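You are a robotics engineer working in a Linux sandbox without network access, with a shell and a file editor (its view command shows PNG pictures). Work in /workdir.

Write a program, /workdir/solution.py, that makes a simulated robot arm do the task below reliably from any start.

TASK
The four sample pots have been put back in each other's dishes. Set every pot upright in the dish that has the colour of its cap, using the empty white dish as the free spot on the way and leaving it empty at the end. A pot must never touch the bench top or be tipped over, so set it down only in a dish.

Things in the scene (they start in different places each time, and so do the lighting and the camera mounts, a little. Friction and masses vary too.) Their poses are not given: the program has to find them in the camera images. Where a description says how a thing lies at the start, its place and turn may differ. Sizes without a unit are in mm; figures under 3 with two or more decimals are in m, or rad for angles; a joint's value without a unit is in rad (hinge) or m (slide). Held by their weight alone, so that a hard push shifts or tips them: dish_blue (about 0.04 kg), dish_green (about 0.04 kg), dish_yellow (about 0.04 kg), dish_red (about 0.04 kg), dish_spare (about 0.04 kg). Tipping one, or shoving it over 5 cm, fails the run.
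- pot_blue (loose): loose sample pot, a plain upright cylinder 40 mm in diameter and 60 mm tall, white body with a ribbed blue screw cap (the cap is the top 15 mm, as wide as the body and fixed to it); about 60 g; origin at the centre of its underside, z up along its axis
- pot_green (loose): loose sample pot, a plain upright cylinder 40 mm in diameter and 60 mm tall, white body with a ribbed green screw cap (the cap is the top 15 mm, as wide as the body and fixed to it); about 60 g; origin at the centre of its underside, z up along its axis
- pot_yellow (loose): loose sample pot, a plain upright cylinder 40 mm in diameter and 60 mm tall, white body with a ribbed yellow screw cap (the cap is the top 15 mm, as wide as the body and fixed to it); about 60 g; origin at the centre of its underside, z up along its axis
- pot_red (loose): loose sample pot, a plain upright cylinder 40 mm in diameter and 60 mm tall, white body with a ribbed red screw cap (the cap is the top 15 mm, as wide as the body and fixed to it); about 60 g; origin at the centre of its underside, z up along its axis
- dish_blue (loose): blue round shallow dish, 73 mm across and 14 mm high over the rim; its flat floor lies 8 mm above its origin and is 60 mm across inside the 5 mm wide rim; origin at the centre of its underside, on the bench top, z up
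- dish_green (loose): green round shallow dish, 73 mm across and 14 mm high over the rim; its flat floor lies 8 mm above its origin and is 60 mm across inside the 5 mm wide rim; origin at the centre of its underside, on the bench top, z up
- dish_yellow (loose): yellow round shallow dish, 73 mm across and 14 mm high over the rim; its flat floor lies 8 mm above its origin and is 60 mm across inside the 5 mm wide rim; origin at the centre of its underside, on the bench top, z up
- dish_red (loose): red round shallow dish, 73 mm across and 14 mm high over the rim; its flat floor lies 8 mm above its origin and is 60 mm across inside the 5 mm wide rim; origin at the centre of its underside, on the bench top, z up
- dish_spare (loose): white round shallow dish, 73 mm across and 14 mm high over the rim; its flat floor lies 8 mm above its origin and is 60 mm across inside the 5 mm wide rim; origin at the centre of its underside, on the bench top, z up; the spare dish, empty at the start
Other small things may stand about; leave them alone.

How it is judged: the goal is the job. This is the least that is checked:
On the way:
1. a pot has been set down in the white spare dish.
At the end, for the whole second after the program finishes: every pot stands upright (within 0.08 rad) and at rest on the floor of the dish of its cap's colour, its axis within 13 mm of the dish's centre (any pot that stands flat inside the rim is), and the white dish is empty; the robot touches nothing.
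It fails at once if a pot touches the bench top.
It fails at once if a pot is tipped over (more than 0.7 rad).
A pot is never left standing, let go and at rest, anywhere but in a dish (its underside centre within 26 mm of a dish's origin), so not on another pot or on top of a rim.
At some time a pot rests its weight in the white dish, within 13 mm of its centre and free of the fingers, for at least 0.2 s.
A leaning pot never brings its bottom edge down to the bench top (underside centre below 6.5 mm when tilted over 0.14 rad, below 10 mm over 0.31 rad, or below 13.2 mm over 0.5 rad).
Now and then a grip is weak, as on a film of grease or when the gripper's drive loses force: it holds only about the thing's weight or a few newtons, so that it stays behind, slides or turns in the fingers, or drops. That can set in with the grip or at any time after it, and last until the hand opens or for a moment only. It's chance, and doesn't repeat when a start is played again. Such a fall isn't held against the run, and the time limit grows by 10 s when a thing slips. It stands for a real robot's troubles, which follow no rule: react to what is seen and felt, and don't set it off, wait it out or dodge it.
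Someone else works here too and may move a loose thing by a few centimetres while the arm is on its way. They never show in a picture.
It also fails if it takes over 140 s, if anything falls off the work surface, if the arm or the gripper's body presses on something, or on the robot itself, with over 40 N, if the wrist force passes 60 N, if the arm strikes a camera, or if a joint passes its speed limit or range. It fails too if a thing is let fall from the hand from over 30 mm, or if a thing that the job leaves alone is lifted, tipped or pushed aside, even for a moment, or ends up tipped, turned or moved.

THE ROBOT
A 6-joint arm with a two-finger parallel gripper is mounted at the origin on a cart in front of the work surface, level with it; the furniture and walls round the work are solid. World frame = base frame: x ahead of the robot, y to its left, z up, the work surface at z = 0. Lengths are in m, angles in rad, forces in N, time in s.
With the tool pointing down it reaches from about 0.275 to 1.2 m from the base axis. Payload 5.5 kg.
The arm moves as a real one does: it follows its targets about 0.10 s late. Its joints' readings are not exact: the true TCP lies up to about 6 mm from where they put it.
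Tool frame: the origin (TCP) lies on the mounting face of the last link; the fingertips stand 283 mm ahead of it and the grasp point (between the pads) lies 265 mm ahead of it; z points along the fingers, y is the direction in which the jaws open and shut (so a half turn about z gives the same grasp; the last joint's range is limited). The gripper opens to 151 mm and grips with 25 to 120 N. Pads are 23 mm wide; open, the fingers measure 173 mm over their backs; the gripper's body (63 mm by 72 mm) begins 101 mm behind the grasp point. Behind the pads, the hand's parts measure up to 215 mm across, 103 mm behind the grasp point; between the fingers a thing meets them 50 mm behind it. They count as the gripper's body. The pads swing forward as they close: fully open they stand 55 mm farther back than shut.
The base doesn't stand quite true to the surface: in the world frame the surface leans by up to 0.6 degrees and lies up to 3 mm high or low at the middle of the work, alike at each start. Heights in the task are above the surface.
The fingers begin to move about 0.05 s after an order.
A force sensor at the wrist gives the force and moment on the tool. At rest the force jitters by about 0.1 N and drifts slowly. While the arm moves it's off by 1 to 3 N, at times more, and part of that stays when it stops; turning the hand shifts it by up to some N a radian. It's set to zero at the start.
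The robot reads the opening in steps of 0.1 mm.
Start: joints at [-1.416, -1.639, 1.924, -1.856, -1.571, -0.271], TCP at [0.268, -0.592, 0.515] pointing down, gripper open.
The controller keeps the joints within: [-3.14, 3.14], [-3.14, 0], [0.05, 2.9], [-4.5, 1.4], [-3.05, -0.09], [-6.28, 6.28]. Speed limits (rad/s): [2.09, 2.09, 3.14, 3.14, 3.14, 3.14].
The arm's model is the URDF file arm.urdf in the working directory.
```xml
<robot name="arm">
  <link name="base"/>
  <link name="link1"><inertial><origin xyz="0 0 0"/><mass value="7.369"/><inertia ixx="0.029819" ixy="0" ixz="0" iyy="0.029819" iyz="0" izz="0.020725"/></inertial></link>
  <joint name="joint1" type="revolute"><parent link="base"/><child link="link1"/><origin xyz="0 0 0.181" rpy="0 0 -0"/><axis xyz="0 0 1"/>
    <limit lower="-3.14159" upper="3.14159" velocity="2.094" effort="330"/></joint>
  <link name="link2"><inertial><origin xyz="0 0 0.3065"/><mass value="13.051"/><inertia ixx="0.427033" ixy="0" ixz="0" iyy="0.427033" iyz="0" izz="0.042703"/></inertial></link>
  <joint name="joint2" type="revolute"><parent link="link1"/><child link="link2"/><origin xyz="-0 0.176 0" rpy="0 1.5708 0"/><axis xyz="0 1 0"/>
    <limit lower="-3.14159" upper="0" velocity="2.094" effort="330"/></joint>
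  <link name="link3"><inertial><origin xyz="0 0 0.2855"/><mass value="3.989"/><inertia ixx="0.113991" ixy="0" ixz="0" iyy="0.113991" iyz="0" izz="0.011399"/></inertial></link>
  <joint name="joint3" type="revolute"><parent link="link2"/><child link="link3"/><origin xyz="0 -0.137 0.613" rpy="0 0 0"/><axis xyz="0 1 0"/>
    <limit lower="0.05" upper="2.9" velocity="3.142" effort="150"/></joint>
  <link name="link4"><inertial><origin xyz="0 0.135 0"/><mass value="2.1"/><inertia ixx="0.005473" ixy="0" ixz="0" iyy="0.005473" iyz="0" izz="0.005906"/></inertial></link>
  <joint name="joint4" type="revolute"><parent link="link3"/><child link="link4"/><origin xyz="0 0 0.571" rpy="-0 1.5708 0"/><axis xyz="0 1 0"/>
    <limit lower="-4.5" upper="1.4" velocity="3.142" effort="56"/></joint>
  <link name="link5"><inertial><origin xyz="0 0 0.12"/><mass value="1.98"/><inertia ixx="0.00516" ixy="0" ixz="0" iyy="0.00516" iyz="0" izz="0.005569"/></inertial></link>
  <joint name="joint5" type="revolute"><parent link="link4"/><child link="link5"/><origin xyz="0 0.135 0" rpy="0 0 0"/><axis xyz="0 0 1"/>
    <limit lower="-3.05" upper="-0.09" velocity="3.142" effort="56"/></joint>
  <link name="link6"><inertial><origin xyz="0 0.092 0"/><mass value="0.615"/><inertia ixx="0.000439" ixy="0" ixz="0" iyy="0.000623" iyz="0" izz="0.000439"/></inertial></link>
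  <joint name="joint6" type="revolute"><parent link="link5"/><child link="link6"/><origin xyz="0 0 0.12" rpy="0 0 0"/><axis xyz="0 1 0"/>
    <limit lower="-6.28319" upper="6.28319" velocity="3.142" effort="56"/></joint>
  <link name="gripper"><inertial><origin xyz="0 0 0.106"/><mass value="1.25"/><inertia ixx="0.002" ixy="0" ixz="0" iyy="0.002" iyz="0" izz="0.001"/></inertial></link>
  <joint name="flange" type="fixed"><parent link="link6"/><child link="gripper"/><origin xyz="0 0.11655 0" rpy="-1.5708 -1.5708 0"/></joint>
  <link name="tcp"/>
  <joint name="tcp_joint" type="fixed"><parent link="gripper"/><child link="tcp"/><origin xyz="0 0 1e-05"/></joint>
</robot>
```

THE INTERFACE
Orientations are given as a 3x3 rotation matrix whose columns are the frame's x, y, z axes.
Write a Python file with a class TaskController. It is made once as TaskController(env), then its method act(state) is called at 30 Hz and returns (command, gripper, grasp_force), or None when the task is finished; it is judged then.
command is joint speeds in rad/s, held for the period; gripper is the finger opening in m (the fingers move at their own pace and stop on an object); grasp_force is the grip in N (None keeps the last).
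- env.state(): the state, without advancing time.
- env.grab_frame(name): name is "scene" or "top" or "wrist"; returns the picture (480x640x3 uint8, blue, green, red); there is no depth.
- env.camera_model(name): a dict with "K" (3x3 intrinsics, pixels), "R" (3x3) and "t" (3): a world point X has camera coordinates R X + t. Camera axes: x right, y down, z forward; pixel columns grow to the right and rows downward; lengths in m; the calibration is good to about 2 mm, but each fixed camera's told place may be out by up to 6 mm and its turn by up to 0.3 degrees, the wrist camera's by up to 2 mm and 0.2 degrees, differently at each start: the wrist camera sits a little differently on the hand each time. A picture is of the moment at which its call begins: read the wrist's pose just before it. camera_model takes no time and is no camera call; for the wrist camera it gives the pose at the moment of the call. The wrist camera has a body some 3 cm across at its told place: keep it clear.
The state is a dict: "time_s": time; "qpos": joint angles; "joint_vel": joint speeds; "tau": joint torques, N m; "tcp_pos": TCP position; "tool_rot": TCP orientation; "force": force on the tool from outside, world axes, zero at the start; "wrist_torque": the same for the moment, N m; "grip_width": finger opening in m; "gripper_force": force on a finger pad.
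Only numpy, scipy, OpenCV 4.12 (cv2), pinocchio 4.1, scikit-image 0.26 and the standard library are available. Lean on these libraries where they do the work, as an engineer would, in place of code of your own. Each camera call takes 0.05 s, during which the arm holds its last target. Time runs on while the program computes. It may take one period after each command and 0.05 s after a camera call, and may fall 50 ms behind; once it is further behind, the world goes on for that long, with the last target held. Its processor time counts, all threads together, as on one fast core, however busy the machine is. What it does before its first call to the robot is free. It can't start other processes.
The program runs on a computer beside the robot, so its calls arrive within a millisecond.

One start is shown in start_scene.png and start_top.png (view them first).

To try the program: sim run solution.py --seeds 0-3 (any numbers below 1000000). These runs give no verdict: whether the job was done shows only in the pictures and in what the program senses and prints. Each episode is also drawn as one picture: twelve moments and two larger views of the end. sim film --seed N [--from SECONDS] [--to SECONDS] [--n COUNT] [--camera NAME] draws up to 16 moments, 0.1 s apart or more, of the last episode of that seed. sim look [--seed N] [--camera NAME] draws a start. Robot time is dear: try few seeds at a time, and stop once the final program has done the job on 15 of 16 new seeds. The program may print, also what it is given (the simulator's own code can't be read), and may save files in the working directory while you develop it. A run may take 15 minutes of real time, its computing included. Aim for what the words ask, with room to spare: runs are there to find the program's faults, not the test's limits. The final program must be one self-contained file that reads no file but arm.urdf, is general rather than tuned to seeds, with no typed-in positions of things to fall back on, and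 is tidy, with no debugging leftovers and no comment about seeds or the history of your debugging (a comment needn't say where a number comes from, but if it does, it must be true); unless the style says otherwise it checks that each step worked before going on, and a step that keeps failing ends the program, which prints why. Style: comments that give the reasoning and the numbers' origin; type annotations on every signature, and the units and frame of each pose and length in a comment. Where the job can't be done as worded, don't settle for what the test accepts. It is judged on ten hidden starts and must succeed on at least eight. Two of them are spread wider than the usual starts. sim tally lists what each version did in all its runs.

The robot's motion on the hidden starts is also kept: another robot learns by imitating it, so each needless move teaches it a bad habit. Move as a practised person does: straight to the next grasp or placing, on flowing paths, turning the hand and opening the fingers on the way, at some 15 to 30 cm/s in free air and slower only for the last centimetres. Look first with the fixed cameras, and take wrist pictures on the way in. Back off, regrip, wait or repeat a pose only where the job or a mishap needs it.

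View /workdir/start_scene.png

View /workdir/start_top.png

```bash
cd /workdir; ls -la; sim --help; cat arm.urdf | head -50; nproc
```

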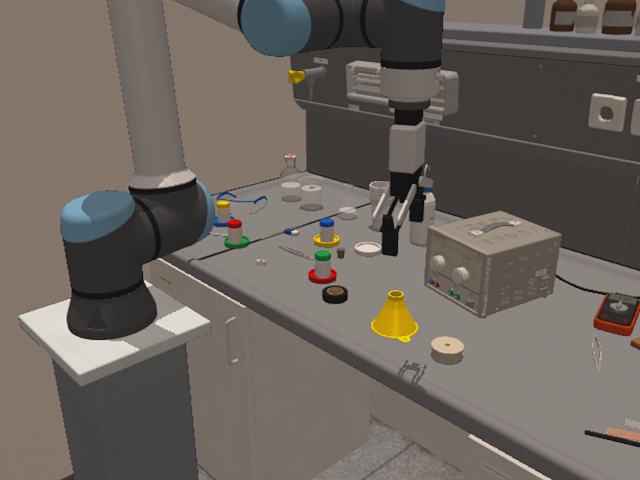

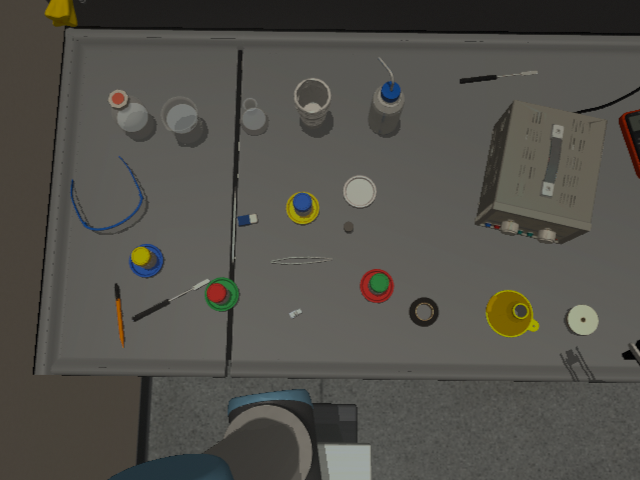

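```text
total 648
drwxr-xr-x  3 agent agent   4096 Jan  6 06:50 .
drwxr-xr-x 23 root  root    4096 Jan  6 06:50 ..
-rw-r--r--  1 agent agent   2861 Jan  1  1970 arm.urdf
drwxr-xr-x  2 agent agent   4096 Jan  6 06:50 pics
-rw-r--r--  1 agent agent 347946 Jan  1  1970 start_scene.png
-rw-r--r--  1 agent agent 298281 Jan  1  1970 start_top.png
usage: sim [-h] {run,look,film,tally} ...

positional arguments:
  {run,look,film,tally}

options:
  -h, --help            show this help message and exit
<robot name="arm">
  <link name="base"/>
  <link name="link1"><inertial><origin xyz="0 0 0"/><mass value="7.369"/><inertia ixx="0.029819" ixy="0" ixz="0" iyy="0.029819" iyz="0" izz="0.020725"/></inertial></link>
  <joint name="joint1" type="revolute"><parent link="base"/><child link="link1"/><origin xyz="0 0 0.181" rpy="0 0 -0"/><axis xyz="0 0 1"/>
    <limit lower="-3.14159" upper="3.14159" velocity="2.094" effort="330"/></joint>
  <link name="link2"><inertial><origin xyz="0 0 0.3065"/><mass value="13.051"/><inertia ixx="0.427033" ixy="0" ixz="0" iyy="0.427033" iyz="0" izz="0.042703"/></inertial></link>
  <joint name="joint2" type="revolute"><parent link="link1"/><child link="link2"/><origin xyz="-0 0.176 0" rpy="0 1.5708 0"/><axis xyz="0 1 0"/>
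    <limit lower="-3.14159" upper="0" velocity="2.094" effort="330"/></joint>
  <link name="link3"><inertial><origin xyz="0 0 0.2855"/><mass value="3.989"/><inertia ixx="0.113991" ixy="0" ixz="0" iyy="0.113991" iyz="0" izz="0.011399"/></inertial></link>
  <joint name="joint3" type="revolute"><parent link="link2"/><child link="link3"/><origin xyz="0 -0.137 0.613" rpy="0 0 0"/><axis xyz="0 1 0"/>
    <limit lower="0.05" upper="2.9" velocity="3.142" effort="150"/></joint>
  <link name="link4"><inertial><origin xyz="0 0.135 0"/><mass value="2.1"/><inertia ixx="0.005473" ixy="0" ixz="0" iyy="0.005473" iyz="0" izz="0.005906"/></inertial></link>
  <joint name="joint4" type="revolute"><parent link="link3"/><child link="link4"/><origin xyz="0 0 0.571" rpy="-0 1.5708 0"/><axis xyz="0 1 0"/>
    <limit lower="-4.5" upper="1.4" velocity="3.142" effort="56"/></joint>
  <link name="link5"><inertial><origin xyz="0 0 0.12"/><mass value="1.98"/><inertia ixx="0.00516" ixy="0" ixz="0" iyy="0.00516" iyz="0" izz="0.005569"/></inertial></link>
  <joint name="joint5" type="revolute"><parent link="link4"/><child link="link5"/><origin xyz="0 0.135 0" rpy="0 0 0"/><axis xyz="0 0 1"/>
    <limit lower="-3.05" upper="-0.09" velocity="3.142" effort="56"/></joint>
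  <link name="link6"><inertial><origin xyz="0 0.092 0"/><mass value="0.615"/><inertia ixx="0.000439" ixy="0" ixz="0" iyy="0.000623" iyz="0" izz="0.000439"/></inertial></link>
  <joint name="joint6" type="revolute"><parent link="link5"/><child link="link6"/><origin xyz="0 0 0.12" rpy="0 0 0"/><axis xyz="0 1 0"/>
    <limit lower="-6.28319" upper="6.28319" velocity="3.142" effort="56"/></joint>
  <link name="gripper"><inertial><origin xyz="0 0 0.106"/><mass value="1.25"/><inertia ixx="0.002" ixy="0" ixz="0" iyy="0.002" iyz="0" izz="0.001"/></inertial></link>
  <joint name="flange" type="fixed"><parent link="link6"/><child link="gripper"/><origin xyz="0 0.11655 0" rpy="-1.5708 -1.5708 0"/></joint>
  <link name="tcp"/>
  <joint name="tcp_joint" type="fixed"><parent link="gripper"/><child link="tcp"/><origin xyz="0 0 1e-05"/></joint>
</robot>4
```

```bash
cd /workdir; for c in run look film tally; do sim $c --help; done; ls pics; for s in 0 1 2 3 4 5; do sim look --seed $s --camera top; done; sim look --seed 0 --camera wrist; ls pics; which python python3; python3 -c "import cv2,pinocchio;print(1)"
```

```text
usage: sim run [-h] [--seeds SEEDS] [--film] program

positional arguments:
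  program

options:
  -h, --help     show this help message and exit
  --seeds SEEDS
  --film
usage: sim look [-h] [--seed SEED] [--camera CAMERA]

options:
  -h, --help       show this help message and exit
  --seed SEED
  --camera CAMERA
usage: sim film [-h] [--seed SEED] [--from START] [--to STOP] [--n N]
                [--camera CAMERA]

options:
  -h, --help       show this help message and exit
  --seed SEED
  --from START
  --to STOP
  --n N
  --camera CAMERA
usage: sim tally [-h] [program]

positional arguments:
  program

options:
  -h, --help  show this help message and exit
picture: /workdir/pics/look_1.png
picture: /workdir/pics/look_2.png
picture: /workdir/pics/look_3.png
picture: /workdir/pics/look_4.png
picture: /workdir/pics/look_5.png
picture: /workdir/pics/look_6.png
picture: /workdir/pics/look_7.png
look_1.png
look_2.png
look_3.png
look_4.png
look_5.png
look_6.png
look_7.png
/bin/python
/bin/python3
1
```

```bash
cd /workdir; python -c "
import cv2,numpy as np
im=[cv2.imread(f'pics/look_{i}.png') for i in range(1,8)]
print([i.shape for i in im])
cv2.imwrite('/tmp/m.png',np.vstack([np.hstack(im[0:3]),np.hstack(im[3:6])]))"
```

View /tmp/m.png

View /workdir/pics/look_7.png

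```text
[(480, 640, 3), (480, 640, 3), (480, 640, 3), (480, 640, 3), (480, 640, 3), (480, 640, 3), (480, 640, 3)]
```

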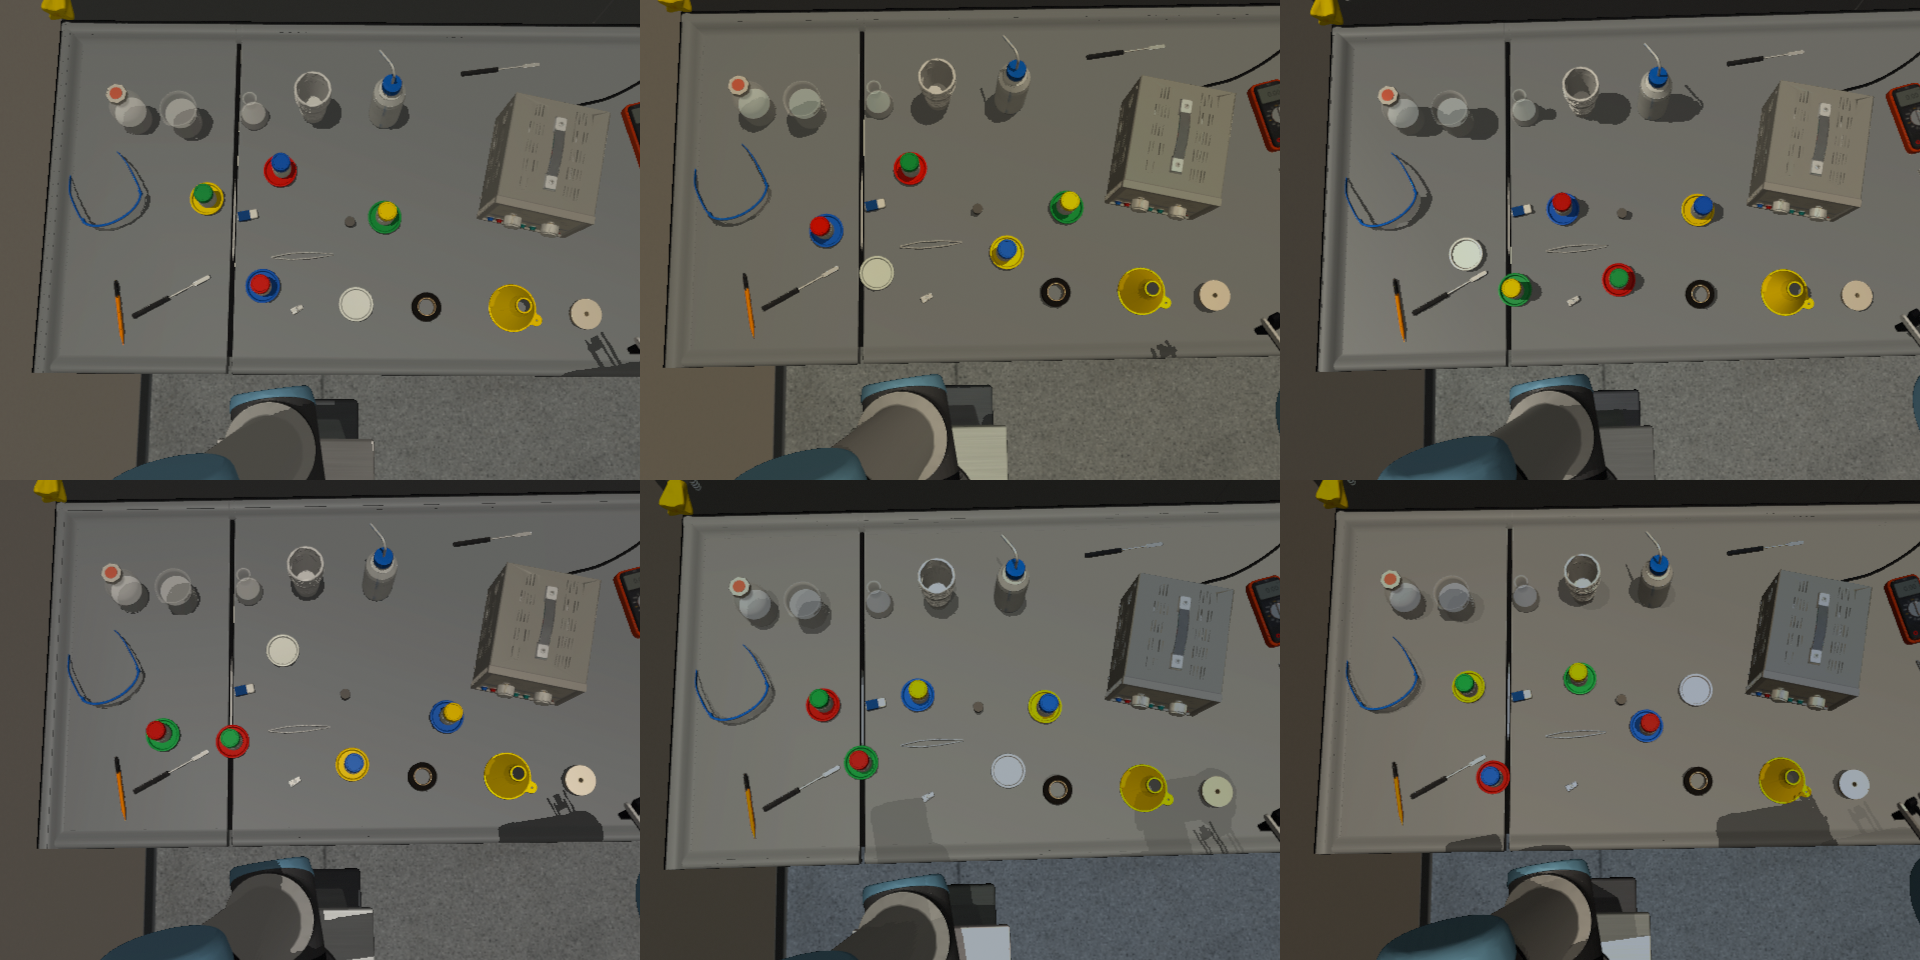

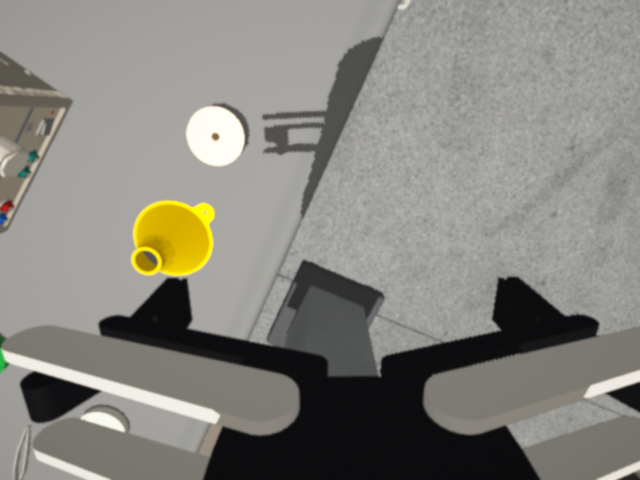

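```bash
cd /workdir; mkdir -p dev; cat > dev/probe0.py <<'E'
import numpy as np, pickle, time, os
class TaskController:
    def __init__(s, env):
        s.env=env
    def act(s, st):
        e=s.env
        d={'st':st}
        for n in ['top','scene','wrist']:
            d[n]=(e.camera_model(n), e.grab_frame(n))
            print(n,d[n][0])
        print(st)
        R=st['tool_rot'];c=d['wrist'][0]
        print('cam in tool',R.T@(-c['R'].T@c['t']-st['tcp_pos']),R.T@c['R'].T)
        for n in ['top','scene']:
            c=d[n][0];print(n,-c['R'].T@c['t'])
        pickle.dump(d,open(f'dev/start_{time.time_ns()}.pkl','wb'))
        print(os.getcwd(), __file__)
        return None
E
sim run dev/probe0.py --seeds 0; ls dev
```

```text
seed 0: ran (1.45 s)
  peaks (forces smoothed over 0.04 s; joint_speed as a share of its limit): {'wrist_N': 0.06, 'joint_speed': 0.0}
  printed:
    top {'K': array([[631.5375307 ,   0.        , 318.05476021],
           [  0.        , 631.5375307 , 240.38565668],
           [  0.        ,   0.        ,   1.        ]]), 'R': array([[ 0.00260416, -0.99999559, -0.00142947],
           [-0.986102  , -0.00233051, -0.16612471],
           [ 0.16612064,  0.00184222, -0.98610372]]), 't': array([-0.04546652,  0.55723119,  1.26021468])}
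    scene {'K': array([[639.12171487,   0.        , 316.86867324],
           [  0.        , 639.12171487, 239.81437705],
           [  0.        ,   0.        ,   1.        ]]), 'R': array([[ 0.72686446, -0.68581161, -0.03647592],
           [-0.28394564, -0.25173427, -0.92520524],
           [ 0.62533426,  0.68285598, -0.37770991]]), 't': array([-0.43854348,  0.16922745,  1.41135097])}
    wrist {'K': array([[376.68782869,   0.        , 323.23787057],
           [  0.        , 376.68782869, 240.05008575],
           [  0.        ,   0.        ,   1.        ]]), 'R': array([[-9.10790167e-01, -4.12869128e-01,  5.94891422e-04],
           [-3.91139318e-01,  8.63313659e-01,  3.18903686e-01],
           [-1.32179065e-01,  2.90221656e-01, -9.47786941e-01]]), 't': array([0.00890321, 0.55165115, 0.66635174])}
    {'time_s': 0.0, 'qpos': array([-1.41600162, -1.63870079,  1.92420322, -1.85629941, -1.57080027,
           -0.27100446]), 'joint_vel': array([ 3.86908809e-04, -2.29540498e-04, -7.63230356e-04, -1.73290854e-04,
           -7.16247374e-04, -3.93844089e-05]), 'tau': array([ 3.68317412e-02, -3.99225063e+01, -4.73142294e+01, -4.55794925e+00,
            6.72954039e-03,  3.84730967e-03]), 'tcp_pos': array([ 0.26847915, -0.59197747,  0.51520915]), 'tool_rot': array([[ 4.13048715e-01, -9.10708932e-01, -3.79655293e-06],
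           [-9.10708932e-01, -4.13048715e-01, -1.25911418e-06],
           [-4.21474783e-07,  3.97763016e-06, -1.00000000e+00]]), 'force': array([0., 0., 0.]), 'wrist_torque': array([-9.10613558e-05, -1.28126237e-03,  7.75048931e-04]), 'gripper_force': 0.0, 'grip_width': 0.150865}
    cam in tool [ 0.08533759 -0.00903872  0.05957848] [[-1.97106050e-04 -9.47787187e-01 -3.18903448e-01]
     [ 9.99999806e-01 -3.75258986e-04  4.97202675e-04]
     [-5.90913709e-04 -3.18903288e-01  9.47787077e-01]]
    top [ 0.34025751 -0.04648927  1.33520726]
    scene [-0.51575304 -1.22190731  0.67365509]
    /workdir /workdir/dev/probe0.py
1 run
probe0.py
start_1799218276032681104.pkl
```

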